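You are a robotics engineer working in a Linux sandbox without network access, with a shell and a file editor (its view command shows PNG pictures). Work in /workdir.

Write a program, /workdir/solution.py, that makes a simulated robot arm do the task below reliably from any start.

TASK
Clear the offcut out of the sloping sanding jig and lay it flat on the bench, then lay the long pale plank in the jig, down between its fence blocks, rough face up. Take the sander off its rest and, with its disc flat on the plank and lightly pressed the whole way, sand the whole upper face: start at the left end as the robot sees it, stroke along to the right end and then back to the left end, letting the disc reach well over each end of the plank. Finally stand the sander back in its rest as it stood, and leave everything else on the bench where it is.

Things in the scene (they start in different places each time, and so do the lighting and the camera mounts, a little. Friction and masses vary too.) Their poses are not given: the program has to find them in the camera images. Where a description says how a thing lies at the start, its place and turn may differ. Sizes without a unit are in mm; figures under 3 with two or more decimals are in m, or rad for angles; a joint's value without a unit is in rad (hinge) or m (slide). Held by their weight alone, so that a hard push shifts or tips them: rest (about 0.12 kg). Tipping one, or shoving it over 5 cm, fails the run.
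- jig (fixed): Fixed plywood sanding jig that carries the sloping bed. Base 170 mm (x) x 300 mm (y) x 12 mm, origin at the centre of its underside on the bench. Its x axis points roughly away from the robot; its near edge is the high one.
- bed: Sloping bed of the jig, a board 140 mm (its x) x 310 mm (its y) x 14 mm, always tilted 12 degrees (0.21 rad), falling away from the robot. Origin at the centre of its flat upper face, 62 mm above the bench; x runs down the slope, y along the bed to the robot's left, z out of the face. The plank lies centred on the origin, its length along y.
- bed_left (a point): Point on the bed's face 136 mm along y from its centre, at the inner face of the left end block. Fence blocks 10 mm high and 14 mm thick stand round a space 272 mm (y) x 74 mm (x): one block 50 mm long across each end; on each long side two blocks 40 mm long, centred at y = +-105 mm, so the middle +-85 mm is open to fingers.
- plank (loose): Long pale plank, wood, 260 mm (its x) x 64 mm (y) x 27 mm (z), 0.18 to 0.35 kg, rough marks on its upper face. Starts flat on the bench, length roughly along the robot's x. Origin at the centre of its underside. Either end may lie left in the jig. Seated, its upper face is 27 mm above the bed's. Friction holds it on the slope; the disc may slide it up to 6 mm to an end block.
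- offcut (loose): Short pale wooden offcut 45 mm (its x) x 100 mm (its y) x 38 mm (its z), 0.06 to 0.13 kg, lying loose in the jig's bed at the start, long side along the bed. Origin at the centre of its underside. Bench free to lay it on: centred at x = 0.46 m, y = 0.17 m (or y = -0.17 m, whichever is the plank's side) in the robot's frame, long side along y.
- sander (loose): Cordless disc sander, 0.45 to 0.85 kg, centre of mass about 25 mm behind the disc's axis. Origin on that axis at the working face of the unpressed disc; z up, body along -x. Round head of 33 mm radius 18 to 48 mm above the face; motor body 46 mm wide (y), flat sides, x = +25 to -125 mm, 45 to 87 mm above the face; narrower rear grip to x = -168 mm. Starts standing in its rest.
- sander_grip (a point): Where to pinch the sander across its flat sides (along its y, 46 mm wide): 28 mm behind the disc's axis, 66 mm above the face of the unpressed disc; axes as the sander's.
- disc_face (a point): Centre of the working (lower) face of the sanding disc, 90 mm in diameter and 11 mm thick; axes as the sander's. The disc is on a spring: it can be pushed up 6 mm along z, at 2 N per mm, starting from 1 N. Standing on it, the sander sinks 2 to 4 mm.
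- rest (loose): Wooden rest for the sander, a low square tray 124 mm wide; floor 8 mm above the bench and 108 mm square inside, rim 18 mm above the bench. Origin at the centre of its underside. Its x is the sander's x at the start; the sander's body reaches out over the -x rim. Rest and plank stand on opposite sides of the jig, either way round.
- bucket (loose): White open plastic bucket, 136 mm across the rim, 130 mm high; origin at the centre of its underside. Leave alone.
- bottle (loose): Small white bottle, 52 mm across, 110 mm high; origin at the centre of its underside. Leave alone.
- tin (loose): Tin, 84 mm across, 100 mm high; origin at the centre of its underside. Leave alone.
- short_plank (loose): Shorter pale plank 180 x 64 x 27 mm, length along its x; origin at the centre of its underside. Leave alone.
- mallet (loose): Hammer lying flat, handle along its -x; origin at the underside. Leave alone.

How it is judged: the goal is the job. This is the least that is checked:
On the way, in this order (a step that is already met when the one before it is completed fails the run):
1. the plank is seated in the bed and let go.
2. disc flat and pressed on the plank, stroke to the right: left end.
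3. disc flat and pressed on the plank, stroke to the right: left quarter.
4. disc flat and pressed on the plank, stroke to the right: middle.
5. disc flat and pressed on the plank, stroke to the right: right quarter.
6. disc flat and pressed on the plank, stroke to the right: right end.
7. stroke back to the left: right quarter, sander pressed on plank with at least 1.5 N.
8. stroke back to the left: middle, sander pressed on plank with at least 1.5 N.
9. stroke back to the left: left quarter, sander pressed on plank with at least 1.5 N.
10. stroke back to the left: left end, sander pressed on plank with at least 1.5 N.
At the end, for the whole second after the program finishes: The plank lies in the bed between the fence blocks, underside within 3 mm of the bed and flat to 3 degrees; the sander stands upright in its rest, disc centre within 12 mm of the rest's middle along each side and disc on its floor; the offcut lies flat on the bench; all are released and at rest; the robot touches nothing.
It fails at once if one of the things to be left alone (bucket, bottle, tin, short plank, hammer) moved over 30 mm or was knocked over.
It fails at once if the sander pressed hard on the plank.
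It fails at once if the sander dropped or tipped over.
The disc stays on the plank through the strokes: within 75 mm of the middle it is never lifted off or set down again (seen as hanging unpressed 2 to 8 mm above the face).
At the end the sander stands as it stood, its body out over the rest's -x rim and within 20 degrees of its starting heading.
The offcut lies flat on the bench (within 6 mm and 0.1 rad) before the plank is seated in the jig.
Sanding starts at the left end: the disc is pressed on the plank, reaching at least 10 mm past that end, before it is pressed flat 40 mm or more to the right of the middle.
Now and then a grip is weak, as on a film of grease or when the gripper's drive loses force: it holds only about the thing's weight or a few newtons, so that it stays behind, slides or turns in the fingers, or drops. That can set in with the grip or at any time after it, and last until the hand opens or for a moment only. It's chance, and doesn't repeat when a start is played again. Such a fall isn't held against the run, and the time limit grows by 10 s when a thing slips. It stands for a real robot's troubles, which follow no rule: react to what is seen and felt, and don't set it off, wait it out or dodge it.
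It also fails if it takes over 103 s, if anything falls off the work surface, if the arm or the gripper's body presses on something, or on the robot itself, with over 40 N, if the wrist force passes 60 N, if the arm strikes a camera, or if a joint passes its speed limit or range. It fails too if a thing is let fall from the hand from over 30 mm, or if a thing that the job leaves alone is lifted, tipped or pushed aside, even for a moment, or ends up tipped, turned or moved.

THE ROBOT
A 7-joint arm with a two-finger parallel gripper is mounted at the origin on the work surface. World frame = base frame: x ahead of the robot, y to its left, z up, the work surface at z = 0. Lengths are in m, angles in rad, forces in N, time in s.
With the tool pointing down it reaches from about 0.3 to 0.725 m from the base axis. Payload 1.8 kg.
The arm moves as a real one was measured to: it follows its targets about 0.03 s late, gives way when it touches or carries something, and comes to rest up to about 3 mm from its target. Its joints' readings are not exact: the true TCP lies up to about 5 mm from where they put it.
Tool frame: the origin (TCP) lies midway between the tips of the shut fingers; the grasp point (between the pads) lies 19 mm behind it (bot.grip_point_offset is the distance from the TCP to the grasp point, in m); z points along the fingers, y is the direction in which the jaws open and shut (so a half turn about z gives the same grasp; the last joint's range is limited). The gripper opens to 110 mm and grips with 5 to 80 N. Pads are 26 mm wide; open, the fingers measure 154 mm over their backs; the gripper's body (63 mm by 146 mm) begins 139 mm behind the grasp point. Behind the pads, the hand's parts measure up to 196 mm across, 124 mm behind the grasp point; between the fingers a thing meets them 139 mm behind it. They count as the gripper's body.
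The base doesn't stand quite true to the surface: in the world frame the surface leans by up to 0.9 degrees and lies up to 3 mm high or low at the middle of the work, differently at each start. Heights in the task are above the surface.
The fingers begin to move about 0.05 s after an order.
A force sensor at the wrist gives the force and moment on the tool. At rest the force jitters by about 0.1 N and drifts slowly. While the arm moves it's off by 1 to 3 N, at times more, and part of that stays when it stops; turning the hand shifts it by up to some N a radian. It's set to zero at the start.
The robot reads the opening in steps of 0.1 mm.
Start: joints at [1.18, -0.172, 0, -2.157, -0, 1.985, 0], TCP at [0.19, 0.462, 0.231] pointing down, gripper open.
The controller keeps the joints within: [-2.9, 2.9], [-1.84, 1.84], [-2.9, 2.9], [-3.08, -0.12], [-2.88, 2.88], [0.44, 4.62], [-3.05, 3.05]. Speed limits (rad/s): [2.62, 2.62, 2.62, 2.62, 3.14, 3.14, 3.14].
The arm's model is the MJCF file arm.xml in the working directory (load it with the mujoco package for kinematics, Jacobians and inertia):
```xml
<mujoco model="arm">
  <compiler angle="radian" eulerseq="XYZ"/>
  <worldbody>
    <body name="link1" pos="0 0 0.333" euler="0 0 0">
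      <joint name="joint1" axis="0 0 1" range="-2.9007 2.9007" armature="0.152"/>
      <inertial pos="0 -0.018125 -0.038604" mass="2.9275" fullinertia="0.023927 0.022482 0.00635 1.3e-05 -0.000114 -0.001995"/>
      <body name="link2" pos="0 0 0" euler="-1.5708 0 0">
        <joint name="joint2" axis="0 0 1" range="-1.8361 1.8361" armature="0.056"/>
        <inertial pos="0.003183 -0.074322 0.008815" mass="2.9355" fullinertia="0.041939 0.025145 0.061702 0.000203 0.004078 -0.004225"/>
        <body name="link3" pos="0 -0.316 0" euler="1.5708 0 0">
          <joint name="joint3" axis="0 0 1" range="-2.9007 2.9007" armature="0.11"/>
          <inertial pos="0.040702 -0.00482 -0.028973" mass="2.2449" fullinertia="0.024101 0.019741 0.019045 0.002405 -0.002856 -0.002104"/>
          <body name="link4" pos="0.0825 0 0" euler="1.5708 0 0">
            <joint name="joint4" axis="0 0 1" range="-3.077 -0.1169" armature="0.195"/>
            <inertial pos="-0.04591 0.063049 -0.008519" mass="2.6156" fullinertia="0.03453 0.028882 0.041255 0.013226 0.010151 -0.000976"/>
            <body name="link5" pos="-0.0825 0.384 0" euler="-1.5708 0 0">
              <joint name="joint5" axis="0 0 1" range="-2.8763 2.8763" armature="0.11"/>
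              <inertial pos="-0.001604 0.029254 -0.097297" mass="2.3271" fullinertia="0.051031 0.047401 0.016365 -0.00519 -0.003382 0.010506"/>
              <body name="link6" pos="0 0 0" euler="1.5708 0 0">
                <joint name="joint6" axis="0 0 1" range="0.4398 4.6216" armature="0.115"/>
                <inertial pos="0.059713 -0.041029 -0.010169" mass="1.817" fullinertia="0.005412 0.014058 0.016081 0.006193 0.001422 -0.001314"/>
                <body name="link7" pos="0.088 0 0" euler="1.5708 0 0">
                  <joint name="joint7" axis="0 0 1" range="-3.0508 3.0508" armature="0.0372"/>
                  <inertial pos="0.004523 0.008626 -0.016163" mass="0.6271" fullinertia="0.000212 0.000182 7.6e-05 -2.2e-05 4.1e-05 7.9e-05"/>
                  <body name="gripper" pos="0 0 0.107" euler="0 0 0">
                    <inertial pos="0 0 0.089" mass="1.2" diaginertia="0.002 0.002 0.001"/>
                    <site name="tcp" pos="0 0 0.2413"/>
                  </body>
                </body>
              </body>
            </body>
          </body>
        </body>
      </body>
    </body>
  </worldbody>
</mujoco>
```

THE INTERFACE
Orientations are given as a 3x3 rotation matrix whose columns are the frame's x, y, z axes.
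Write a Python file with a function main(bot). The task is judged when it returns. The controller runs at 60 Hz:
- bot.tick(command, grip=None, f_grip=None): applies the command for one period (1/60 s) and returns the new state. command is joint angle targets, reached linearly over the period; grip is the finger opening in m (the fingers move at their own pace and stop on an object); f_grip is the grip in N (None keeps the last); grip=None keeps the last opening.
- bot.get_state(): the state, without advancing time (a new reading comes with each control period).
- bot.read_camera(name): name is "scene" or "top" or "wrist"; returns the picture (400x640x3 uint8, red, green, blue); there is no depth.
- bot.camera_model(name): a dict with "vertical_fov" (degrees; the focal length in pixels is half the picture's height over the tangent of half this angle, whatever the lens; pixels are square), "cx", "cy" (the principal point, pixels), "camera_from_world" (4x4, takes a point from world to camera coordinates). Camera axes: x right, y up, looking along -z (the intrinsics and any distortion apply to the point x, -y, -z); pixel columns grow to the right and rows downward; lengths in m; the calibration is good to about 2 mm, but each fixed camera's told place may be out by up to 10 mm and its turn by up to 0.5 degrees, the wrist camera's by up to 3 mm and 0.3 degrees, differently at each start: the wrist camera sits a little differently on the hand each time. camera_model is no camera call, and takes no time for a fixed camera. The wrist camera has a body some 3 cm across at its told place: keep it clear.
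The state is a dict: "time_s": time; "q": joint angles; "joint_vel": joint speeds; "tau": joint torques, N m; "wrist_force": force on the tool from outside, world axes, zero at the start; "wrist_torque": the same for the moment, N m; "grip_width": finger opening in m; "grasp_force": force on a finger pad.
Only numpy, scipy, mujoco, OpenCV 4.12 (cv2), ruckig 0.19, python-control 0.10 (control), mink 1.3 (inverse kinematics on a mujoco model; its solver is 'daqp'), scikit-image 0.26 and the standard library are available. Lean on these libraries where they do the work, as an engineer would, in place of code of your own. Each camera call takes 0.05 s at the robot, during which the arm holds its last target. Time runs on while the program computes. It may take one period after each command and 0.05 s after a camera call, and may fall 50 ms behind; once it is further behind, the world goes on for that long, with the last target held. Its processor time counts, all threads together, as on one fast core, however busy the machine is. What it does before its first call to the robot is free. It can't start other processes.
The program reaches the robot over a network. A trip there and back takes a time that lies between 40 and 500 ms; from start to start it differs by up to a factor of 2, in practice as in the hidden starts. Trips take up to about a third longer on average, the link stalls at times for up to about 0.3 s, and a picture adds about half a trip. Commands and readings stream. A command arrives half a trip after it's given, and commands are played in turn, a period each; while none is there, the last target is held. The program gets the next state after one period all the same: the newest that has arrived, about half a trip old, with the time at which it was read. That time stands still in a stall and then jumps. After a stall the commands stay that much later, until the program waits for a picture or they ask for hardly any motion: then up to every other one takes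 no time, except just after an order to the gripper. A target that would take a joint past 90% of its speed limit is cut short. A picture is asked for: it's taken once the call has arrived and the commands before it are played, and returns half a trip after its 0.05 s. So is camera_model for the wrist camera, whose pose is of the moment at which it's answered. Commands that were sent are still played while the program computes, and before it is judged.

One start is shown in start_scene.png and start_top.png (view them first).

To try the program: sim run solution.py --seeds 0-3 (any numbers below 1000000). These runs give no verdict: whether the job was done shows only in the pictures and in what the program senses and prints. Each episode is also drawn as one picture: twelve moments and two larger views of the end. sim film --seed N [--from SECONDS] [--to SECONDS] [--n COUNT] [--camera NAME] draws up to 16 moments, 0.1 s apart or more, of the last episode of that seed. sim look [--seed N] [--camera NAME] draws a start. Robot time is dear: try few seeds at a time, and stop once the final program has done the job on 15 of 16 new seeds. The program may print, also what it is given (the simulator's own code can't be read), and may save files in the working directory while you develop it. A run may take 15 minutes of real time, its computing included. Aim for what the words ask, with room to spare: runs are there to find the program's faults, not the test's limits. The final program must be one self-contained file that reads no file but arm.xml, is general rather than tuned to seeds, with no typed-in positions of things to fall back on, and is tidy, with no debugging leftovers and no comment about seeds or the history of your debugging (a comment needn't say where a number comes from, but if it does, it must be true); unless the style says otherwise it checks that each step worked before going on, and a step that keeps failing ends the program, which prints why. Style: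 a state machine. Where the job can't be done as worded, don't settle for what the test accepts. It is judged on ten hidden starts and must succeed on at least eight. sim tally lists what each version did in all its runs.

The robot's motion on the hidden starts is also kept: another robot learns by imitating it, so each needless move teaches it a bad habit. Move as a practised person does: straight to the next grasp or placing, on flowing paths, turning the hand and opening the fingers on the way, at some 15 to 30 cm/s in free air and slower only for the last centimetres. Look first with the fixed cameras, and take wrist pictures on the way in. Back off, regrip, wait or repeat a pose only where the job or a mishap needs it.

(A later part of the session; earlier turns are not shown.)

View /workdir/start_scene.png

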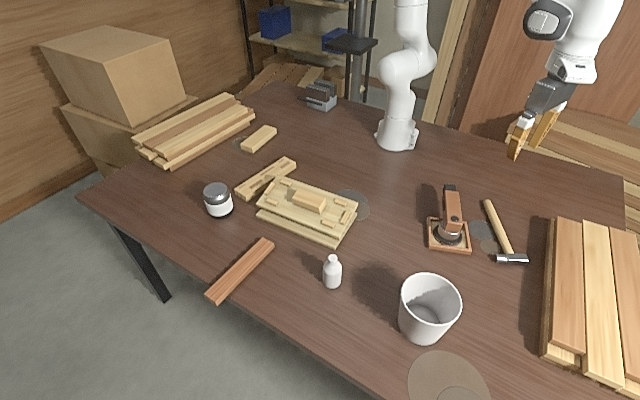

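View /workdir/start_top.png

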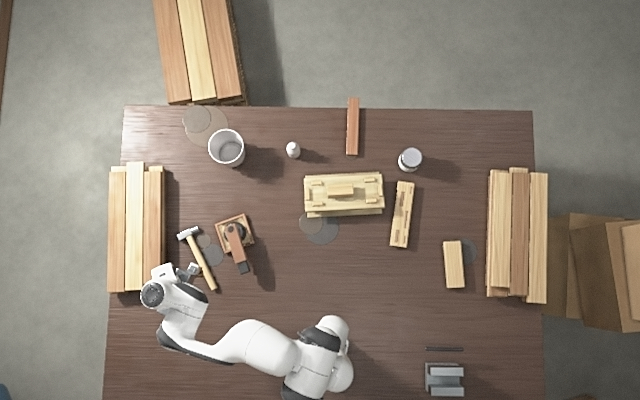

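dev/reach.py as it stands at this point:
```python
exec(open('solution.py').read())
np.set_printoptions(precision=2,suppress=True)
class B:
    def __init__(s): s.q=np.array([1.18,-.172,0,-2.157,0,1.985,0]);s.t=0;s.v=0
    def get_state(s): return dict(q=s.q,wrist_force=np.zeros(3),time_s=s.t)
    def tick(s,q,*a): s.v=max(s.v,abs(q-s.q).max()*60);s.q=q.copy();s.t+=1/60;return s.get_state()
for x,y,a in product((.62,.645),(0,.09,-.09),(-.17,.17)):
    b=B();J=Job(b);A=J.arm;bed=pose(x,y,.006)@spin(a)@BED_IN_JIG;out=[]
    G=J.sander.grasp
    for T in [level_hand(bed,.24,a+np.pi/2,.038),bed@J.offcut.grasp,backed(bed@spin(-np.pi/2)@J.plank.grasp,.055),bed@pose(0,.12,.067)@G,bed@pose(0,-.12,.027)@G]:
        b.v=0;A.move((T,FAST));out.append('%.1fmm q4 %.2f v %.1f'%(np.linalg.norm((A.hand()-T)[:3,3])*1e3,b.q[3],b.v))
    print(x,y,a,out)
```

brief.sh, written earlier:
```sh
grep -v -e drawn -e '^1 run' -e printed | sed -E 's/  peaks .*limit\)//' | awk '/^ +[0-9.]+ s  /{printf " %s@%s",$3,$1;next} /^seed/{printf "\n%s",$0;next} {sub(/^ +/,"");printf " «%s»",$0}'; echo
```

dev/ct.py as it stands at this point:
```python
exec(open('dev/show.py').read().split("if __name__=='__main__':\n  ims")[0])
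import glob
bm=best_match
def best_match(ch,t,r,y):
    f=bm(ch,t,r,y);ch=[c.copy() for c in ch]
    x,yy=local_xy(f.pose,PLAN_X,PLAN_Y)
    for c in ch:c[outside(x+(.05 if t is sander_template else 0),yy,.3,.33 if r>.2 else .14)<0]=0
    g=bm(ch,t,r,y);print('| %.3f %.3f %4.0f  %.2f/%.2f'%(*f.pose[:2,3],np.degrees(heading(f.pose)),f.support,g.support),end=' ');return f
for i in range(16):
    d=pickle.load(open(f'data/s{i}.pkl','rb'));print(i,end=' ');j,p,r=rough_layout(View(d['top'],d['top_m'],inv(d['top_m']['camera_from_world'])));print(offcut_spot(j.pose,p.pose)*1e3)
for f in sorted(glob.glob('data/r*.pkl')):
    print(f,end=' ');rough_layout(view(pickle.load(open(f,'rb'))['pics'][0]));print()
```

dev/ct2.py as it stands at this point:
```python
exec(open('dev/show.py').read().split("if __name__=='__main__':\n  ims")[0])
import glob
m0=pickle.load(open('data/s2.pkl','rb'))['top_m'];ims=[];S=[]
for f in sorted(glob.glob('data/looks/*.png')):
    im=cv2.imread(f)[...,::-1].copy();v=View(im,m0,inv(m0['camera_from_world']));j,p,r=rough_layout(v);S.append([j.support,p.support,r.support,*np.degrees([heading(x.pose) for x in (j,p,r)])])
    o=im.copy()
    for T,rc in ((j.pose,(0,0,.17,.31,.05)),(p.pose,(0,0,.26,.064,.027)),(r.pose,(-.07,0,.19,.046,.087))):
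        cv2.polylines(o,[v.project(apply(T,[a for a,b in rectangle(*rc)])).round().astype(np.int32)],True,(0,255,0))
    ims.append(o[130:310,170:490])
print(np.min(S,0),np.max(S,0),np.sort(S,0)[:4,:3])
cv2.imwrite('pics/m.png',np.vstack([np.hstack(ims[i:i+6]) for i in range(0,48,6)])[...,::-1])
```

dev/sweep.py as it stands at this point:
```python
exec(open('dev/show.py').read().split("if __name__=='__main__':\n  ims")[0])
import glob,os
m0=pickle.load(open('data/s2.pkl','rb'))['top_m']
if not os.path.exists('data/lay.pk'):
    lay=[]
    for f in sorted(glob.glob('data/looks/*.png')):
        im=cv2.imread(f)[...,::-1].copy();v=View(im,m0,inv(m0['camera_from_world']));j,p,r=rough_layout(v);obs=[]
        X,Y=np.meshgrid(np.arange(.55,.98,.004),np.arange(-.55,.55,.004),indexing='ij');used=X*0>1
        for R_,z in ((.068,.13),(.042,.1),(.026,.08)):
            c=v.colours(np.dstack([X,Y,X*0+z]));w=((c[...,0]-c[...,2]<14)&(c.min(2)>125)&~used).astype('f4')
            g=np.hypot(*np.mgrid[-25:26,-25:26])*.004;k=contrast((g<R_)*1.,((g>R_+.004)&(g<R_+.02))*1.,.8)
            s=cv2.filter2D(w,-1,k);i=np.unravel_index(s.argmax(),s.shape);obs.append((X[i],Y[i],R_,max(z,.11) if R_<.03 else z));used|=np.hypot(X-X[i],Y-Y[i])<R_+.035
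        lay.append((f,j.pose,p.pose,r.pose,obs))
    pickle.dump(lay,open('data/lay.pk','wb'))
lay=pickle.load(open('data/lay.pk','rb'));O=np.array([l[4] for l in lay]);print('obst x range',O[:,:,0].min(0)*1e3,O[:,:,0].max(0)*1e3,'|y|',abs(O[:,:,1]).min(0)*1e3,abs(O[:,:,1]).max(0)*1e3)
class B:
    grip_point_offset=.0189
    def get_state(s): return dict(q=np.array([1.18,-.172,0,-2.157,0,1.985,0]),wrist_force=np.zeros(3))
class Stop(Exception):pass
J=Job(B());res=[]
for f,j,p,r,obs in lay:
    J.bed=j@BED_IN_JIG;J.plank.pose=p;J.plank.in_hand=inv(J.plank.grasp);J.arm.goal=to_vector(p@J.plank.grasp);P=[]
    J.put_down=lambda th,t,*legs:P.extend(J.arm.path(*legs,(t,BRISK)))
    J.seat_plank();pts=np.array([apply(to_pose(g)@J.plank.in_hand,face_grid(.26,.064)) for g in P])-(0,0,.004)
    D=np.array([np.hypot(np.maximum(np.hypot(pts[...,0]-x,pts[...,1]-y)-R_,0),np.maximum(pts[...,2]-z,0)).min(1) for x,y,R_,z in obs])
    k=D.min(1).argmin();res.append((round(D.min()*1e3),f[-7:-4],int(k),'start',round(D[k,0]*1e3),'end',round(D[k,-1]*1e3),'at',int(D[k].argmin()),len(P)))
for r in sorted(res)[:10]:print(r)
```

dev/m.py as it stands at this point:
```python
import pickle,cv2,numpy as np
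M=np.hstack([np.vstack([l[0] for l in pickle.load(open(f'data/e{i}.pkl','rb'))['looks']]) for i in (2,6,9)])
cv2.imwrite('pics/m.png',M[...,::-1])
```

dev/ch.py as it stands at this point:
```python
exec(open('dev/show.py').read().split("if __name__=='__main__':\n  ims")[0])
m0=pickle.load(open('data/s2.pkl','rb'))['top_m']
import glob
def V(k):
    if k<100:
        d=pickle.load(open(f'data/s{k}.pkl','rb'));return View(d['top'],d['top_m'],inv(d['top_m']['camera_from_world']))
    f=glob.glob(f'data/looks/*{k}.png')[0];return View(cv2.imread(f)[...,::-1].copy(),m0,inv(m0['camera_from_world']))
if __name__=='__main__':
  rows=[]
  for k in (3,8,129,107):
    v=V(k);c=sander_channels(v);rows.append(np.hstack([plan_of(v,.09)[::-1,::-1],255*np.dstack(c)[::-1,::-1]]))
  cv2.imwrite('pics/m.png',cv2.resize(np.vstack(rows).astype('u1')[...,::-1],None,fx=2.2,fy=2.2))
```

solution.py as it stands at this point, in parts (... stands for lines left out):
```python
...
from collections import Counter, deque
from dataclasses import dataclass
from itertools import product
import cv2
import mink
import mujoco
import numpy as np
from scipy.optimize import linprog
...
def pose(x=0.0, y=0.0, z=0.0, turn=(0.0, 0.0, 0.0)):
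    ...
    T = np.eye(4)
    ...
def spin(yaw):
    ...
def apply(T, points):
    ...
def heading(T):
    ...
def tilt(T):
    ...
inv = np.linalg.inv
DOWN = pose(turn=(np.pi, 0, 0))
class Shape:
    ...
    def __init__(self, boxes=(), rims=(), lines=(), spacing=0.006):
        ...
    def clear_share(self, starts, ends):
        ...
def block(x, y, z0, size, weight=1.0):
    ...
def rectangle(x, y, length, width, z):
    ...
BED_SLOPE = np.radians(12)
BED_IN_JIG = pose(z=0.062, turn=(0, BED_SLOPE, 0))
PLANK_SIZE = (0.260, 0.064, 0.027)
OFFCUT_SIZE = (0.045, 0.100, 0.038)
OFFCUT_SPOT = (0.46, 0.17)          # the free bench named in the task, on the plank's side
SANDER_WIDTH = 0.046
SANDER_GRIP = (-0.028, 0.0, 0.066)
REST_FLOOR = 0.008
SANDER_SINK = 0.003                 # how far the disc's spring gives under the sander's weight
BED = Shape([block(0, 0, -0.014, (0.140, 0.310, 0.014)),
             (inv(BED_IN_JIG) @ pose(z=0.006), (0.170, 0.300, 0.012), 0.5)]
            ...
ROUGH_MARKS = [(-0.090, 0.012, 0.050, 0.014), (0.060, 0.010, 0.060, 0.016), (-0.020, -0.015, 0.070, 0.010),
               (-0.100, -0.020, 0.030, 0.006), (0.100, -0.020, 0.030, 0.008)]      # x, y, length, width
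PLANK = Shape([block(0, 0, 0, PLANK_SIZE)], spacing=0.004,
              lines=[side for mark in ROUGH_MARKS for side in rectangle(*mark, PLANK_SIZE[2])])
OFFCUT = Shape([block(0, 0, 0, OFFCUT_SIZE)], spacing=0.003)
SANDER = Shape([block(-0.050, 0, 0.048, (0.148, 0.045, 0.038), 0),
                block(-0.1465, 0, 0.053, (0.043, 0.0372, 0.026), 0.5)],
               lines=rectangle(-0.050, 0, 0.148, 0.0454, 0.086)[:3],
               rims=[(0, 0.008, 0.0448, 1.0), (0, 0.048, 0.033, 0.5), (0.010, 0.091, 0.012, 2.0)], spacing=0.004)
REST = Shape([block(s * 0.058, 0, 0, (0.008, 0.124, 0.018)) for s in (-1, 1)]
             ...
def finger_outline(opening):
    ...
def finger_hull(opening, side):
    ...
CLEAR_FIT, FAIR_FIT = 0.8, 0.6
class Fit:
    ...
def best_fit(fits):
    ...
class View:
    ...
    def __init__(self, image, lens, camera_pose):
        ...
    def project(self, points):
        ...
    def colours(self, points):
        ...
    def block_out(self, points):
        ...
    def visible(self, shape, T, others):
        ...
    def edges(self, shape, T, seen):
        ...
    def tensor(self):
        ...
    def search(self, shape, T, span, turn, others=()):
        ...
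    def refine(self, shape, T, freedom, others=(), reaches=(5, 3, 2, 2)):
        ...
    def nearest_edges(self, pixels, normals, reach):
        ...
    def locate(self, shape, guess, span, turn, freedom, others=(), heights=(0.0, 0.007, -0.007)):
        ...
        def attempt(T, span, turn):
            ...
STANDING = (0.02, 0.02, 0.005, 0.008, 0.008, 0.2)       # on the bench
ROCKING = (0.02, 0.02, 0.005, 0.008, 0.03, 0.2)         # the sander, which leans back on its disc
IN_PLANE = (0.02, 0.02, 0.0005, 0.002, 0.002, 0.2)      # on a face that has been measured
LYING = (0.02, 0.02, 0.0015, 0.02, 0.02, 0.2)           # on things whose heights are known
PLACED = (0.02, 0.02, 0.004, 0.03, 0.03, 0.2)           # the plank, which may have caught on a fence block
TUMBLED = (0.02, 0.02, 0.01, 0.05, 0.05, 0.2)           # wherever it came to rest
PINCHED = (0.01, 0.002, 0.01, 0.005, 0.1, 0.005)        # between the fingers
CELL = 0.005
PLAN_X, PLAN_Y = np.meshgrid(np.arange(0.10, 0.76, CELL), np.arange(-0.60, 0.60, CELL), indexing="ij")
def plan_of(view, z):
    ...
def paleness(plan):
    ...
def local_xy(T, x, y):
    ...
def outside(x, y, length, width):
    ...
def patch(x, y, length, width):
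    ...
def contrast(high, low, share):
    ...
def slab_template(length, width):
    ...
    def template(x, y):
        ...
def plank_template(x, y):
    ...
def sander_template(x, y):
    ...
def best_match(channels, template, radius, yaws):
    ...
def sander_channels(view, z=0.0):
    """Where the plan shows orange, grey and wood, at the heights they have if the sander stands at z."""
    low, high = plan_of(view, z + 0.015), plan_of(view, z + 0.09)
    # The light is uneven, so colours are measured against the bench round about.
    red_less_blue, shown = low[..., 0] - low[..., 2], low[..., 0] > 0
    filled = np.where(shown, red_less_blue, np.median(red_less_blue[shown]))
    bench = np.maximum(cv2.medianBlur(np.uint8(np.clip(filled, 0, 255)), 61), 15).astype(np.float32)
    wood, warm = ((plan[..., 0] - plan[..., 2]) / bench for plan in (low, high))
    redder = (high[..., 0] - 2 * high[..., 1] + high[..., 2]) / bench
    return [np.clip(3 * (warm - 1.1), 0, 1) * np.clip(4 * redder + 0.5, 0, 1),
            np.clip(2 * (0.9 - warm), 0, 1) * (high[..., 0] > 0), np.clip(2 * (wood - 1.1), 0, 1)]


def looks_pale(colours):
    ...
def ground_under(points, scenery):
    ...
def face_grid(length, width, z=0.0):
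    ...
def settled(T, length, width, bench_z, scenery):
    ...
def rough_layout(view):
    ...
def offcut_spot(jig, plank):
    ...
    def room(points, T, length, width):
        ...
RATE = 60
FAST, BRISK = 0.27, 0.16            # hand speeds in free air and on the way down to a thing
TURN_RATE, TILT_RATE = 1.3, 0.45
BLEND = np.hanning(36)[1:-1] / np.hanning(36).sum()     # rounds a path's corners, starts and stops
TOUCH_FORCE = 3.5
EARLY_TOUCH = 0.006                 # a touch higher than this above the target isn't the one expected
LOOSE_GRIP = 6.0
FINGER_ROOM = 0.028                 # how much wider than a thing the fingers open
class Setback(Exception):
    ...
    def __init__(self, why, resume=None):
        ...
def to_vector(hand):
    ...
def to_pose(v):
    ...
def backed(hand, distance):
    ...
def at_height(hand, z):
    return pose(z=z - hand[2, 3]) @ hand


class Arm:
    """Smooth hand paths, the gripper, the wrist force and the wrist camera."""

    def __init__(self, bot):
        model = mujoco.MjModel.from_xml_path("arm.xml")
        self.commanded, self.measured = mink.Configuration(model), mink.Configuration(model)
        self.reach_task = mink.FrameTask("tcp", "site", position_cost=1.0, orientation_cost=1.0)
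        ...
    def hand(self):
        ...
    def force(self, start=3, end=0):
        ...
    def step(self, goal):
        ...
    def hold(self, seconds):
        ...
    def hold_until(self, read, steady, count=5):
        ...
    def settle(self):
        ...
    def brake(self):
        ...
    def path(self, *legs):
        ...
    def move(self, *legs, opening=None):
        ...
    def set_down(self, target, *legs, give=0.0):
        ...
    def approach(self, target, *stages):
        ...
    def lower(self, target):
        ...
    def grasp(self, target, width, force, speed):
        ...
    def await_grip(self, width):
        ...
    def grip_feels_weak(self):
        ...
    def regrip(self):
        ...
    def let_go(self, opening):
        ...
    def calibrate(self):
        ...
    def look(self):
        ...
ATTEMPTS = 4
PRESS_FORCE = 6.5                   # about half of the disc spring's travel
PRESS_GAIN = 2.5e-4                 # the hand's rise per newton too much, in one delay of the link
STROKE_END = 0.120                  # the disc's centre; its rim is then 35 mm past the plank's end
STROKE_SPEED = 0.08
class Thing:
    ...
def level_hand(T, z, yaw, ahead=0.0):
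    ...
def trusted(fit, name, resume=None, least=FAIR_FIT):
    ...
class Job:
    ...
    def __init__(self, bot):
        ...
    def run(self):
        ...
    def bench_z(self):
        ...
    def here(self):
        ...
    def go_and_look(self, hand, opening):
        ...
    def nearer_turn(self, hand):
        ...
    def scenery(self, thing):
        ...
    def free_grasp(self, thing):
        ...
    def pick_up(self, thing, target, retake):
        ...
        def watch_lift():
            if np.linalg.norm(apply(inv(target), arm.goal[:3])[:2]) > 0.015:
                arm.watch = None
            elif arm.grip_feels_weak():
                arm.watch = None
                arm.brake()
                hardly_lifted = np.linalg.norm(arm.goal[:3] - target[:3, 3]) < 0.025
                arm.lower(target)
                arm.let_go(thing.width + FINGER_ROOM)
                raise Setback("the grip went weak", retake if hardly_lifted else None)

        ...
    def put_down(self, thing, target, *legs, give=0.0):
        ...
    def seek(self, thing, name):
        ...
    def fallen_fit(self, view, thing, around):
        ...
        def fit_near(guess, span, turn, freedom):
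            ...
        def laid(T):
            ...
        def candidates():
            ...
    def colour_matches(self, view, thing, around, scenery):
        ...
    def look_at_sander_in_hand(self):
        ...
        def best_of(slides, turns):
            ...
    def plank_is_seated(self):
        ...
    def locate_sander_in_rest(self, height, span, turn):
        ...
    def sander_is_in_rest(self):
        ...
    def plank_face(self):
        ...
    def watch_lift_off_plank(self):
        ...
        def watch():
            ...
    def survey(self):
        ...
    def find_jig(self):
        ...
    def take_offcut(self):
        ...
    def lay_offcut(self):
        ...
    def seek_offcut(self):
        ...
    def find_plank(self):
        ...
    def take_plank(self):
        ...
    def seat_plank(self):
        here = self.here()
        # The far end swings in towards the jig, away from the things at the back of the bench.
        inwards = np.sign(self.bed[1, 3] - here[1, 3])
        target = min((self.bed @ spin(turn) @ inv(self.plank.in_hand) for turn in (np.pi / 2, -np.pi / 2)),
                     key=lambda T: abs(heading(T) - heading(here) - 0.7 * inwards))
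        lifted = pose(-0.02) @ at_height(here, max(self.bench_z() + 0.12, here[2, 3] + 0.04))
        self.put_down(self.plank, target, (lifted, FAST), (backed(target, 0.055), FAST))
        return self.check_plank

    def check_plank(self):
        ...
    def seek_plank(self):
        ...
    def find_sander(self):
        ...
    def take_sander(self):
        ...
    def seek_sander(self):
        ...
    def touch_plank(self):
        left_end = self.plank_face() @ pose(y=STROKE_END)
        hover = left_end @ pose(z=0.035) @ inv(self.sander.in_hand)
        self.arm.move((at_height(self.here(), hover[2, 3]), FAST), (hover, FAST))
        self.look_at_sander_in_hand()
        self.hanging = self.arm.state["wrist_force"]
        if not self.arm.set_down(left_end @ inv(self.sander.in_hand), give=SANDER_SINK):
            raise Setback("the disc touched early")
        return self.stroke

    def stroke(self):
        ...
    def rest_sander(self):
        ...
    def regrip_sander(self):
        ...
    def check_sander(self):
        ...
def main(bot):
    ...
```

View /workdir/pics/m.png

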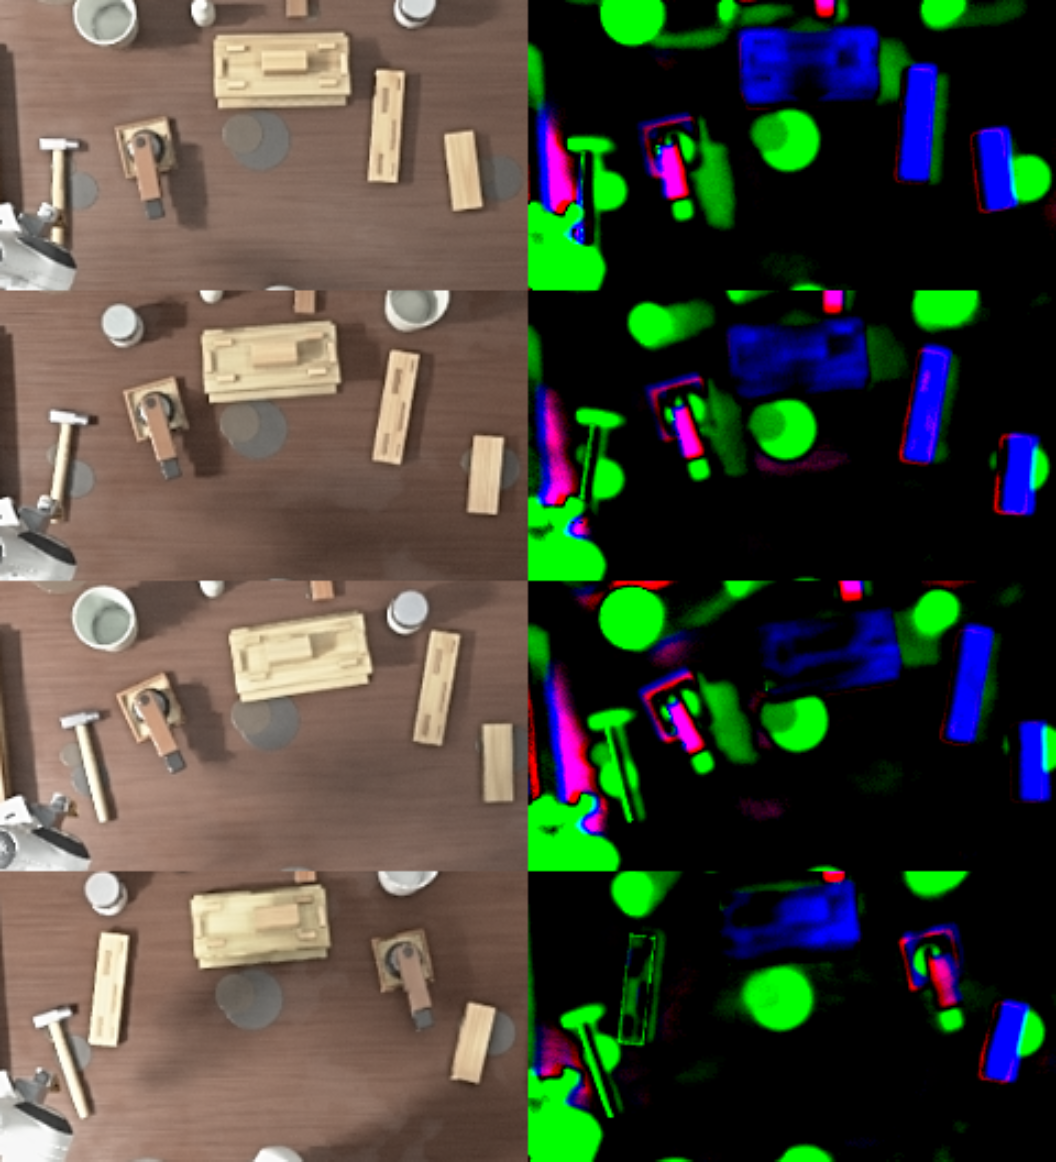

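```bash
cd /workdir && python - <<'E'
s=open('solution.py').read()
a='''    red_less_blue, shown = low[..., 0] - low[..., 2], low[..., 0] > 0
    filled = np.where(shown, red_less_blue, np.median(red_less_blue[shown]))
    bench = np.maximum(cv2.medianBlur(np.uint8(np.clip(filled, 0, 255)), 61), 15).astype(np.float32)
'''
b='''    red_less_blue = low[..., 0] - low[..., 2]
    usual = np.median(red_less_blue[low[..., 0] > 0])
    without_greys = np.where(red_less_blue > 0.55 * usual, red_less_blue, usual)
    bench = np.maximum(cv2.medianBlur(np.uint8(np.clip(without_greys, 0, 255)), 61), 15).astype(np.float32)
'''
assert a in s
open('solution.py','w').write(s.replace(a,b))
E
python dev/ct.py | awk -F'|' '{print $1,$4}'
cat > dev/ct3.py <<'E'
exec(open('dev/ct.py').read().split("for i in range(16)")[0])
m0=pickle.load(open('data/s2.pkl','rb'))['top_m']
for f in sorted(glob.glob('data/looks/*.png')):
    print(f[-7:-4],end=' ');rough_layout(View(cv2.imread(f)[...,::-1].copy(),m0,inv(m0['camera_from_world'])));print()
E
python dev/ct3.py
```

```text
0   0.500 0.360   12  0.64/0.17 [ 390. -170.]
1   0.405 0.355  -12  0.88/0.25 [ 450. -135.]
2   0.510 -0.290   -6  0.68/0.19 [460. 170.]
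3   0.430 0.280   12  0.57/0.20 [ 450. -150.]
4   0.475 -0.335   24  0.79/0.28 [460. 170.]
5   0.535 -0.315   18  0.79/0.08 [460. 170.]
6   0.440 0.360   18  0.70/0.25 [ 425. -150.]
7   0.555 -0.365    0  0.55/0.10 [440. 170.]
8   0.495 0.255   18  0.53/0.15 [ 455. -170.]
9   0.485 0.335   24  0.69/0.10 [ 425. -170.]
10   0.530 0.315   18  0.78/0.20 [ 425. -170.]
11   0.395 0.370  -18  0.77/0.08 [ 395. -145.]
12   0.465 0.380   -6  0.86/0.26 [ 445. -135.]
13   0.495 -0.290   18  0.65/0.12 [460. 170.]
14   0.520 0.360   -6  0.81/0.19 [ 460. -170.]
15   0.500 -0.280  -18  0.65/0.09 [460. 165.]
data/r0.pkl   0.500 0.360   12  0.64/0.17 
data/r1.pkl   0.405 0.355  -12  0.88/0.25 
data/r10.pkl   0.530 0.315   18  0.78/0.20 
data/r11.pkl   0.395 0.370  -18  0.77/0.08 
data/r12.pkl   0.465 0.380   -6  0.86/0.26 
data/r13.pkl   0.495 -0.290   18  0.65/0.12 
data/r2.pkl   0.510 -0.290   -6  0.68/0.19 
data/r20.pkl   0.470 -0.290  -24  0.79/0.13 
data/r21.pkl   0.500 -0.245   18  0.79/0.18 
data/r22.pkl   0.555 0.295  -12  0.61/0.10 
data/r23.pkl   0.435 0.335   -6  0.67/0.12 
data/r24.pkl   0.420 0.385   18  0.73/0.06 
data/r25.pkl   0.490 -0.375  -18  0.47/0.08 
data/r26.pkl   0.515 0.340  -12  0.81/0.20 
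data/r27.pkl   0.430 0.310   -6  0.60/0.23 
data/r28.pkl   0.570 -0.305   24  0.83/0.17 
data/r3.pkl   0.430 0.280   12  0.57/0.20 
data/r4.pkl   0.475 -0.335   24  0.79/0.28 
data/r5.pkl   0.535 -0.315   18  0.79/0.08 
data/r6.pkl   0.440 0.360   18  0.70/0.25 
data/r7.pkl   0.555 -0.365    0  0.55/0.10 
data/r8.pkl   0.495 0.255   18  0.53/0.15 
data/r9.pkl   0.485 0.335   24  0.69/0.10 
100 | 0.610 -0.030   -4  0.89/0.32 | 0.525 -0.305   20  0.97/0.50 | 0.465 0.355    6  0.65/0.09 
101 | 0.650 0.020    0  0.83/0.25 | 0.505 0.350   10  0.95/0.21 | 0.560 -0.290   18  0.77/0.11 
102 | 0.585 -0.005    0  0.90/0.23 | 0.490 0.395    0  0.97/0.24 | 0.510 -0.265   24  0.80/0.16 
103 | 0.605 0.010    8  0.88/0.25 | 0.580 0.270    0  0.95/0.19 | 0.515 -0.265   -6  0.80/0.08 
104 | 0.625 -0.005   -4  0.86/0.22 | 0.530 0.390  -10  0.95/0.37 | 0.575 -0.340  -12  0.72/0.11 
105 | 0.590 0.065    0  0.85/0.30 | 0.580 -0.355    5  0.96/0.53 | 0.475 0.350   -6  0.79/0.24 
106 | 0.640 -0.045    4  0.89/0.29 | 0.440 0.340   20  0.96/0.42 | 0.465 -0.265   -6  0.71/0.15 
107 | 0.640 0.010    4  0.91/0.22 | 0.500 0.360   -5  0.85/0.28 | 0.565 -0.330   12  0.56/0.09 
108 | 0.590 -0.060   -4  0.87/0.25 | 0.455 0.345   10  0.95/0.36 | 0.450 -0.320   30  0.70/0.12 
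109 | 0.640 -0.005   -4  0.89/0.25 | 0.555 -0.370   15  0.95/0.40 | 0.545 0.285   18  0.82/0.30 
110 | 0.625 -0.020    0  0.85/0.26 | 0.545 0.320    5  0.95/0.44 | 0.520 -0.305    0  0.78/0.24 
111 | 0.580 0.000    4  0.87/0.22 | 0.540 0.305  -10  0.95/0.53 | 0.565 -0.365   -6  0.83/0.05 
112 | 0.590 0.050   -8  0.91/0.21 | 0.485 0.300  -15  0.96/0.28 | 0.525 -0.315   24  0.69/0.07 
113 | 0.620 -0.080    4  0.89/0.23 | 0.425 0.300    5  0.96/0.50 | 0.530 -0.400  -12  0.66/0.04 
114 | 0.650 0.015    4  0.87/0.26 | 0.490 0.290  -20  0.95/0.34 | 0.465 -0.335   -6  0.57/0.14 
115 | 0.655 0.000    8  0.86/0.24 | 0.545 0.365  -15  0.95/0.38 | 0.485 -0.340    0  0.66/0.12 
116 | 0.615 -0.035   12  0.86/0.41 | 0.495 -0.375  -10  0.95/0.28 | 0.515 0.285  -24  0.76/0.18 
117 | 0.580 -0.015    0  0.87/0.22 | 0.560 -0.410   10  0.95/0.31 | 0.455 0.280   24  0.65/0.15 
118 | 0.650 0.000   -4  0.86/0.31 | 0.545 -0.295  -15  0.97/0.28 | 0.555 0.260    6  0.62/0.14 
119 | 0.590 0.025   -4  0.89/0.34 | 0.505 -0.310  -15  0.95/0.46 | 0.460 0.285   12  0.64/0.14 
120 | 0.580 0.015    4  0.90/0.24 | 0.580 -0.310   -5  0.96/0.42 | 0.465 0.315   12  0.66/0.10 
121 | 0.570 -0.035    4  0.90/0.22 | 0.440 0.340   10  0.95/0.29 | 0.555 -0.365   18  0.73/0.05 
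122 | 0.645 -0.020   -4  0.88/0.26 | 0.440 0.320   -5  0.96/0.54 | 0.585 -0.340   18  0.79/0.30 
123 | 0.580 -0.035   -4  0.93/0.38 | 0.500 -0.300    0  0.96/0.48 | 0.525 0.345   18  0.73/0.24 
124 | 0.630 -0.055    4  0.89/0.29 | 0.540 -0.290   -5  0.96/0.27 | 0.465 0.260   12  0.77/0.16 
125 | 0.605 0.040    0  0.85/0.24 | 0.615 -0.350   15  0.95/0.47 | 0.540 0.335   -6  0.77/0.15 
126 | 0.600 0.065    8  0.88/0.34 | 0.555 -0.350   10  0.97/0.53 | 0.505 0.365  -18  0.62/0.11 
127 | 0.595 -0.010    8  0.91/0.38 | 0.440 -0.320   10  0.95/0.42 | 0.465 0.340   18  0.86/0.42 
128 | 0.615 -0.030    0  0.85/0.32 | 0.515 -0.290   15  0.96/0.57 | 0.505 0.280  -18  0.66/0.24 
129 | 0.590 -0.085    8  0.88/0.30 | 0.525 -0.405  -10  0.96/0.33 | 0.475 0.270   30  0.57/0.35 
130 | 0.575 -0.005    0  0.87/0.35 | 0.470 -0.280    0  0.97/0.47 | 0.470 0.345   24  0.69/0.10 
131 | 0.645 -0.035   -4  0.89/0.33 | 0.540 -0.325   10  0.97/0.49 | 0.480 0.310    6  0.81/0.25 
132 | 0.560 0.020    8  0.89/0.30 | 0.445 0.340   25  0.96/0.51 | 0.515 -0.300    6  0.80/0.09 
133 | 0.615 -0.025    4  0.86/0.23 | 0.540 0.330   15  0.95/0.61 | 0.495 -0.380  -12  0.81/0.06 
134 | 0.640 0.005    8  0.86/0.21 | 0.465 0.370   15  0.96/0.53 | 0.545 -0.390   18  0.74/0.06 
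135 | 0.615 0.005   12  0.89/0.24 | 0.540 0.360    0  0.96/0.31 | 0.535 -0.285  -12  0.82/0.33 
136 | 0.580 -0.030    0  0.90/0.37 | 0.535 -0.380   -5  0.96/0.36 | 0.540 0.365    6  0.54/0.14 
137 | 0.605 -0.085    4  0.87/0.27 | 0.570 -0.330   10  0.96/0.36 | 0.490 0.240  -12  0.84/0.28 
138 | 0.620 0.050    8  0.90/0.36 | 0.465 -0.300   -5  0.96/0.45 | 0.465 0.305    6  0.64/0.19 
139 | 0.580 0.040   -8  0.91/0.25 | 0.460 0.370  -15  0.94/0.06 | 0.445 -0.290  -18  0.65/0.12 
140 | 0.650 0.065   -4  0.88/0.25 | 0.425 0.325   -5  0.96/0.41 | 0.475 -0.375    6  0.66/0.09 
141 | 0.580 -0.010   -4  0.86/0.36 | 0.530 -0.360   10  0.96/0.32 | 0.480 0.235    6  0.65/0.11 
142 | 0.590 -0.085    8  0.89/0.26 | 0.500 0.320    5  0.96/0.47 | 0.570 -0.355   12  0.49/0.16 
143 | 0.605 -0.065   -4  0.85/0.22 | 0.465 0.270   20  0.95/0.30 | 0.575 -0.345  -24  0.64/0.10 
144 | 0.635 0.020   -4  0.85/0.33 | 0.500 -0.330  -10  0.97/0.43 | 0.495 0.340   24  0.67/0.18 
145 | 0.585 -0.080   -4  0.90/0.25 | 0.455 0.280  -10  0.96/0.45 | 0.455 -0.330  -24  0.52/0.03 
146 | 0.585 0.015    0  0.89/0.30 | 0.495 -0.300   20  0.96/0.30 | 0.480 0.260   18  0.59/0.08 
147 | 0.630 0.005    0  0.88/0.39 | 0.455 -0.345    5  0.96/0.55 | 0.460 0.340  -18  0.77/0.16
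```

```bash
cd /workdir && cat > dev/sweep2.py <<'E'
exec(open('dev/sweep.py').read().split("J=Job(B())")[0])
J=Job(B())
def plan(self,mode):
    here = self.here()
    inwards = np.sign(self.bed[1, 3] - here[1, 3])
    target = min((self.bed @ spin(turn) @ inv(self.plank.in_hand) for turn in (np.pi / 2, -np.pi / 2)),
                 key=lambda T: abs(heading(T) - heading(here) - 0.7 * inwards))
    h,xm,pull,back=mode
    lifted = pose(-max(pull,here[0,3]-xm)) @ at_height(here, h)
    return target,[(lifted, FAST), (backed(target, back), FAST)]
for mode in [(.12,9,.02,.055),(.15,9,.02,.055),(.15,9,.03,.08),(.16,9,.03,.08),(.14,.48,.03,.07),(.15,.49,.03,.075),(.15,.49,.04,.075),(.13,.47,.04,.07),(.16,.5,.035,.085)]:
  res=[];T=[]
  for f,j,p,r,obs in lay:
    J.bed=j@BED_IN_JIG;J.plank.pose=p;J.plank.in_hand=inv(J.plank.grasp);J.arm.goal=to_vector(p@J.plank.grasp)
    t,legs=plan(J,mode);P=J.arm.path(*legs,(t,BRISK));T.append(len(P)/60)
    pts=np.array([apply(to_pose(g)@J.plank.in_hand,face_grid(.26,.064)) for g in P])-(0,0,.004)
    D=np.array([np.hypot(np.maximum(np.hypot(pts[...,0]-x,pts[...,1]-y)-R_,0),np.maximum(pts[...,2]-z,0)).min(1) for x,y,R_,z in obs])
    k=D.min(1).argmin();res.append((round(D.min()*1e3),f[-7:-4],int(k),round(D[k,0]*1e3),round(D[k,-1]*1e3),int(D[k].argmin())))
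  print(mode,'%.2f'%np.mean(T),sorted(res)[:7])
for f,j,p,r,obs in lay:
    if f[-7:-4] in('119','135','129','101'):print(f,p[:2,3],np.degrees(heading(p)),np.round(obs,3).tolist())
E
python dev/sweep2.py; python -c "
import cv2,numpy as np,glob
cv2.imwrite('pics/m.png',np.vstack([np.hstack([cv2.resize(cv2.imread(glob.glob(f'data/looks/*{k}.png')[0])[90:290,160:480],None,fx=2,fy=2) for k in r]) for r in ((119,135),(129,101))]))"
```

View /workdir/pics/m.png

```text
obst x range [666. 670. 738.] [806. 814. 978.] |y| [262. 314.  14.] [410. 426. 302.]
(0.12, 9, 0.02, 0.055) 2.72 [(0, '119', 0, 0, 176, 0), (0, '135', 0, 16, 93, 50), (3, '129', 1, 33, 84, 67), (10, '101', 0, 37, 89, 61), (16, '105', 1, 16, 327, 0), (17, '128', 0, 17, 113, 0), (20, '110', 0, 20, 183, 0)]
(0.15, 9, 0.02, 0.055) 2.83 [(0, '119', 0, 0, 176, 0), (0, '135', 0, 16, 93, 64), (10, '101', 0, 37, 89, 67), (16, '105', 1, 16, 327, 0), (17, '128', 0, 17, 113, 0), (20, '110', 0, 20, 183, 0), (24, '129', 1, 33, 84, 75)]
(0.15, 9, 0.03, 0.08) 3.01 [(0, '119', 0, 0, 176, 0), (1, '135', 0, 16, 93, 77), (16, '101', 0, 37, 89, 69), (16, '105', 1, 16, 327, 0), (17, '128', 0, 17, 113, 0), (20, '110', 0, 20, 183, 0), (24, '142', 0, 24, 242, 0)]
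(0.16, 9, 0.03, 0.08) 3.05 [(0, '119', 0, 0, 176, 0), (7, '135', 0, 16, 93, 79), (16, '105', 1, 16, 327, 0), (17, '128', 0, 17, 113, 0), (19, '101', 0, 37, 89, 71), (20, '110', 0, 20, 183, 0), (24, '142', 0, 24, 242, 0)]
(0.14, 0.48, 0.03, 0.07) 2.95 [(0, '119', 0, 0, 176, 0), (2, '135', 0, 16, 93, 72), (16, '101', 0, 37, 89, 66), (16, '105', 1, 16, 327, 0), (17, '128', 0, 17, 113, 0), (20, '110', 0, 20, 183, 0), (22, '129', 1, 33, 84, 71)]
(0.15, 0.49, 0.03, 0.075) 3.00 [(0, '119', 0, 0, 176, 0), (0, '135', 0, 16, 93, 76), (16, '101', 0, 37, 89, 69), (16, '105', 1, 16, 327, 0), (17, '128', 0, 17, 113, 0), (20, '110', 0, 20, 183, 0), (24, '142', 0, 24, 242, 0)]
(0.15, 0.49, 0.04, 0.075) 3.02 [(0, '119', 0, 0, 176, 0), (0, '135', 0, 16, 93, 76), (16, '105', 1, 16, 327, 0), (17, '128', 0, 17, 113, 0), (20, '110', 0, 20, 183, 0), (23, '101', 0, 37, 89, 70), (24, '142', 0, 24, 242, 0)]
(0.13, 0.47, 0.04, 0.07) 2.94 [(0, '119', 0, 0, 176, 0), (10, '135', 0, 16, 93, 71), (16, '105', 1, 16, 327, 0), (17, '128', 0, 17, 113, 0), (17, '129', 1, 33, 84, 68), (20, '110', 0, 20, 183, 0), (24, '101', 0, 37, 89, 66)]
(0.16, 0.5, 0.035, 0.085) 3.10 [(0, '119', 0, 0, 176, 0), (9, '135', 0, 16, 93, 79), (16, '105', 1, 16, 327, 0), (17, '128', 0, 17, 113, 0), (20, '110', 0, 20, 183, 0), (23, '101', 0, 37, 89, 72), (24, '142', 0, 24, 242, 0)]
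data/looks/101.png [0.51 0.35] 10.0 [[0.734, 0.298, 0.068, 0.13], [0.718, -0.358, 0.042, 0.1], [0.826, 0.17, 0.026, 0.11]]
data/looks/119.png [ 0.51 -0.31] -14.999999999999998 [[0.702, -0.334, 0.068, 0.13], [0.686, 0.35, 0.042, 0.1], [0.81, 0.134, 0.026, 0.11]]
data/looks/129.png [ 0.53 -0.4 ] -10.0 [[0.666, 0.354, 0.068, 0.13], [0.686, -0.326, 0.042, 0.1], [0.758, 0.122, 0.026, 0.11]]
data/looks/135.png [0.54 0.36] 0.0 [[0.722, 0.262, 0.068, 0.13], [0.726, -0.342, 0.042, 0.1], [0.95, 0.194, 0.026, 0.11]]
```

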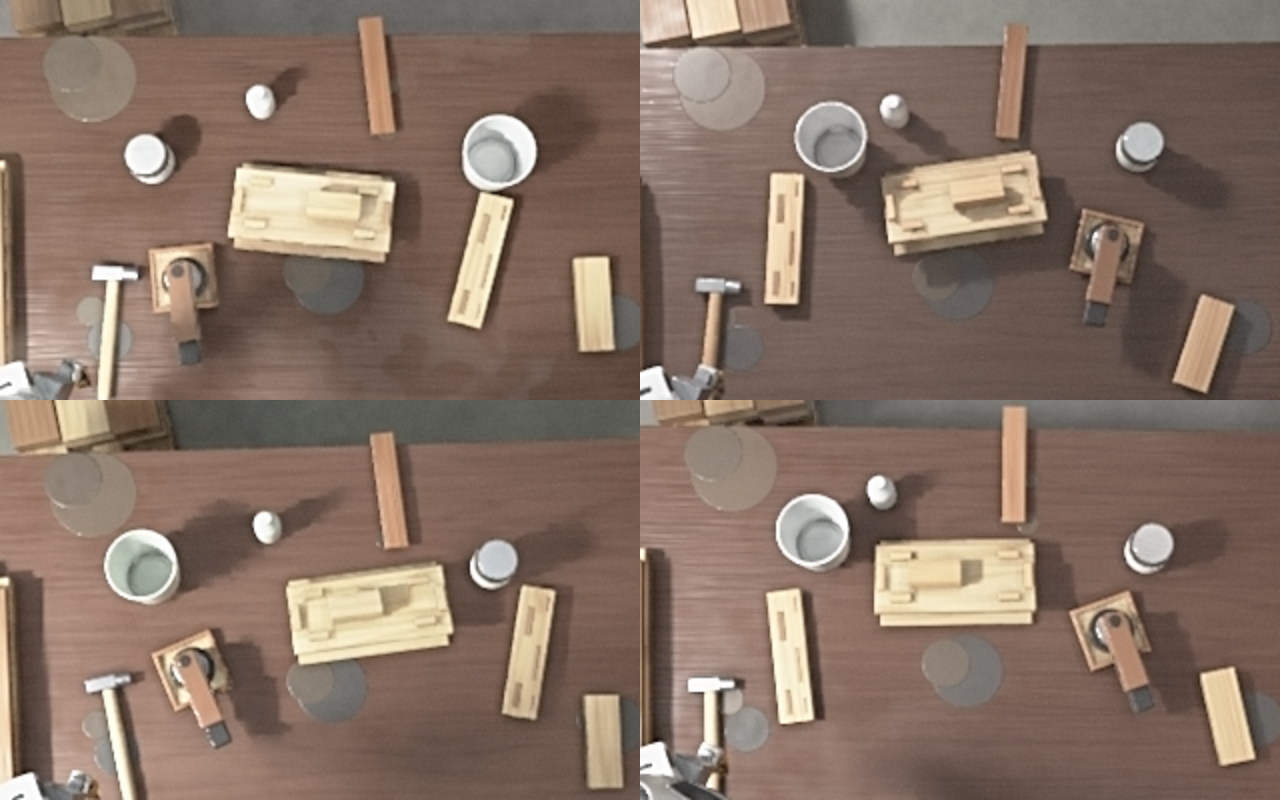

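```bash
cd /workdir && cat > dev/sweep2.py <<'E'
exec(open('dev/sweep.py').read().split("J=Job(B())")[0])
J=Job(B())
def plan(self,mode):
    here = self.here()
    inwards = np.sign(self.bed[1, 3] - here[1, 3])
    target = min((self.bed @ spin(turn) @ inv(self.plank.in_hand) for turn in (np.pi / 2, -np.pi / 2)),
                 key=lambda T: abs(heading(T) - heading(here) - 0.7 * inwards))
    h,xm,pull,back,sh,bow=mode
    lifted = pose(-max(pull,here[0,3]-xm)) @ at_height(here, h)
    over=backed(target,back)
    mid=to_vector(lifted)*(1-sh)+sh*to_vector(over);mid[0]-=bow
    return target,[(lifted, FAST),(to_pose(mid),FAST), (over, FAST)]
def clr(pts,obs):
    D=np.array([np.hypot(np.maximum(np.hypot(pts[...,0]-x,pts[...,1]-y)-R_,0),np.maximum(pts[...,2]-z,0)).min(1) for x,y,R_,z in obs])
    k=D.min(1).argmin();return D,k
for mode in [(.13,.49,.035,.06,.5,.04),(.13,.49,.035,.06,.5,.06),(.13,.5,.035,.06,.45,.05),(.13,9,.04,.06,.45,.06),(.12,.5,.035,.055,.5,.05)]:
  res=[];T=[]
  for f,j,p,r,obs in lay:
    J.bed=j@BED_IN_JIG;J.plank.pose=p;J.plank.in_hand=inv(J.plank.grasp);J.arm.goal=to_vector(p@J.plank.grasp)
    t,legs=plan(J,mode);P=J.arm.path(*legs,(t,BRISK));T.append(len(P)/60)
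    pts=np.array([apply(to_pose(g)@J.plank.in_hand,face_grid(.26,.064)) for g in P])-(0,0,.004)
    D,k=clr(pts[35:],obs);res.append((round(D.min()*1e3),f[-7:-4],int(k),int(D[k].argmin())))
  print(mode,'%.2f'%np.mean(T),sorted(res)[:7])
res=[]
disc=np.array([(.045*np.cos(a),.045*np.sin(a),0) for a in np.arange(0,6.3,.3)])
for f,j,p,r,obs in lay:
    J.bed=j@BED_IN_JIG;J.plank.pose=J.bed;J.rest=r;J.sander.in_hand=ih=inv(J.sander.grasp);J.arm.goal=to_vector(r@pose(z=.005)@J.sander.grasp)
    hover=J.plank_face()@pose(y=STROKE_END,z=.035)@inv(ih)
    P=J.arm.path((at_height(J.here(),hover[2,3]),FAST),(hover,FAST))
    D,k=clr(np.array([apply(to_pose(g)@ih,disc) for g in P]),obs);res.append((round(D.min()*1e3),f[-7:-4],int(k),int(D[k].argmin())))
print('sander',sorted(res)[:8])
E
python dev/sweep2.py
```

```text
obst x range [666. 670. 738.] [806. 814. 978.] |y| [262. 314.  14.] [410. 426. 302.]
(0.13, 0.49, 0.035, 0.06, 0.5, 0.04) 2.87 [(17, '135', 0, 31), (18, '129', 1, 31), (21, '119', 0, 0), (39, '101', 0, 28), (39, '128', 0, 0), (44, '125', 1, 0), (48, '142', 0, 0)]
(0.13, 0.49, 0.035, 0.06, 0.5, 0.06) 2.91 [(21, '119', 0, 0), (26, '129', 1, 30), (27, '135', 0, 30), (39, '128', 0, 0), (44, '125', 1, 0), (48, '101', 0, 27), (48, '142', 0, 0)]
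(0.13, 0.5, 0.035, 0.06, 0.45, 0.05) 2.88 [(17, '135', 0, 29), (21, '119', 0, 0), (24, '129', 1, 30), (39, '128', 0, 0), (43, '125', 1, 0), (46, '101', 0, 27), (48, '142', 0, 0)]
(0.13, 9, 0.04, 0.06, 0.45, 0.06) 2.89 [(22, '135', 0, 28), (24, '119', 0, 0), (32, '129', 1, 30), (35, '125', 1, 0), (41, '105', 1, 0), (42, '128', 0, 0), (45, '103', 0, 0)]
(0.12, 0.5, 0.035, 0.055, 0.5, 0.05) 2.81 [(14, '135', 0, 27), (18, '129', 1, 28), (23, '119', 0, 0), (41, '128', 0, 0), (43, '101', 0, 25), (44, '125', 1, 0), (49, '142', 0, 0)]
sander [(23, '125', 0, 63), (33, '123', 0, 52), (44, '147', 0, 80), (51, '111', 0, 48), (60, '101', 0, 160), (66, '114', 2, 173), (67, '121', 1, 54), (69, '135', 0, 150)]
```

```bash
cd /workdir && python - <<'E'
s=open('solution.py').read()
def rep(a,b):
    global s
    assert s.count(a)==1,a
    s=s.replace(a,b)
rep('''    return pose(z=z - hand[2, 3]) @ hand

''','''    return pose(z=z - hand[2, 3]) @ hand


def carry(start, end):
    """Legs from start to end that bow towards the robot, clear of the tall things at the back of the bench."""
    first, change = to_vector(start), to_vector(end) - to_vector(start)
    middle = pose(-0.19 * abs(change[1])) @ to_pose(first + 0.45 * change)
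    return (start, FAST), (middle, FAST), (end, FAST)

''')
rep('''        # The far end swings in towards the jig, away from the things at the back of the bench.
''','''        # The far end swings in towards the jig.
''')
rep('''        lifted = pose(-0.02) @ at_height(here, max(self.bench_z() + 0.12, here[2, 3] + 0.04))
        self.put_down(self.plank, target, (lifted, FAST), (backed(target, 0.055), FAST))
''','''        # As it rises it is drawn lengthwise towards the robot, away from what may stand at that end.
        lifted = backed(here, max(self.bench_z() + 0.135 - here[2, 3], 0.04)) @ pose(-0.04 * here[0, 0])
        self.put_down(self.plank, target, *carry(lifted, backed(target, 0.06)))
''')
rep('''self.arm.move((at_height(self.here(), hover[2, 3]), FAST), (hover, FAST))''','''self.arm.move(*carry(at_height(self.here(), hover[2, 3]), hover))''')
rep("arm.goal[:3])[:2]) > 0.015:","arm.goal[:3])[:2]) > 0.03:")
open('solution.py','w').write(s)
E
sed -i 's/pts\[\.\.\.,0\]-x/pts[...,0]-x/; s/for g in P\])-(0,0,.004)/for g in P[25:]])-(0,0,.004)/' dev/sweep.py; python dev/sweep.py; python dev/reach.py 2>&1 | tail -5
sim run solution.py --seeds 135,129,119,107 2>&1 | tee data/o.txt | bash dev/brief.sh
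```

```text
obst x range [666. 670. 738.] [806. 814. 978.] |y| [262. 314.  14.] [410. 426. 302.]
(11, '119', 0, 'start', 11, 'end', 176, 'at', 0, 173)
(24, '135', 0, 'start', 24, 'end', 93, 'at', 0, 174)
(27, '105', 1, 'start', 27, 'end', 327, 'at', 0, 188)
(27, '125', 1, 'start', 27, 'end', 305, 'at', 3, 182)
(27, '128', 0, 'start', 27, 'end', 113, 'at', 0, 158)
(32, '110', 0, 'start', 32, 'end', 183, 'at', 0, 172)
(33, '129', 1, 'start', 37, 'end', 84, 'at', 40, 173)
(36, '103', 0, 'start', 36, 'end', 212, 'at', 0, 154)
(37, '142', 0, 'start', 37, 'end', 242, 'at', 0, 186)
(39, '138', 0, 'start', 39, 'end', 199, 'at', 0, 182)
  File "/workdir/dev/reach.py", line 8, in <module>
    b=B();J=Job(b);A=J.arm;bed=pose(x,y,.006)@spin(a)@BED_IN_JIG;out=[]
            ~~~^^^
  File "<string>", line 773, in __init__
AttributeError: 'B' object has no attribute 'grip_point_offset'

seed 135: ran (40.91 s, 0.14 s of it while the program computed) «: {'wrist_N': 14.68, 'joint_speed': 0.51}» survey@0.0 find_jig@0.7 take_offcut@3.8 lay_offcut@5.5 find_plank@9.3 take_plank@11.9 seat_plank@13.5 check_plank@17.4 find_sander@19.0 take_sander@20.9 touch_plank@22.6 stroke@27.1 «pressed with 5.6 to 7.9 N» rest_sander@33.9 check_sander@38.2 done@39.5
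seed 129: ran (40.03 s, 0.15 s of it while the program computed) «: {'wrist_N': 11.07, 'joint_speed': 0.47}» survey@0.0 find_jig@0.8 take_offcut@4.0 lay_offcut@5.7 find_plank@9.2 take_plank@11.8 seat_plank@13.6 check_plank@17.6 find_sander@19.3 take_sander@21.5 touch_plank@23.1 stroke@26.8 «pressed with 5.3 to 7.3 N» rest_sander@33.6 check_sander@37.4 done@38.6
seed 119: ran (38.56 s, 0.08 s of it while the program computed) «: {'wrist_N': 11.75, 'joint_speed': 0.56}» survey@0.0 find_jig@0.6 take_offcut@3.5 lay_offcut@5.2 find_plank@8.5 take_plank@11.2 seat_plank@12.8 check_plank@16.5 find_sander@18.1 take_sander@20.0 touch_plank@21.8 stroke@25.6 «pressed with 5.5 to 7.7 N» rest_sander@32.3 check_sander@36.0 done@37.2
seed 107: ran (41.49 s, 0.13 s of it while the program computed) «: {'wrist_N': 10.07, 'joint_speed': 0.56}» survey@0.0 find_jig@0.6 take_offcut@4.1 lay_offcut@5.7 find_plank@9.2 take_plank@11.6 seat_plank@13.2 check_plank@16.9 find_sander@18.5 take_sander@20.8 touch_plank@22.3 stroke@27.0 «pressed with 5.3 to 7.6 N» rest_sander@33.8 check_sander@38.7 done@40.1 «4 run»
```

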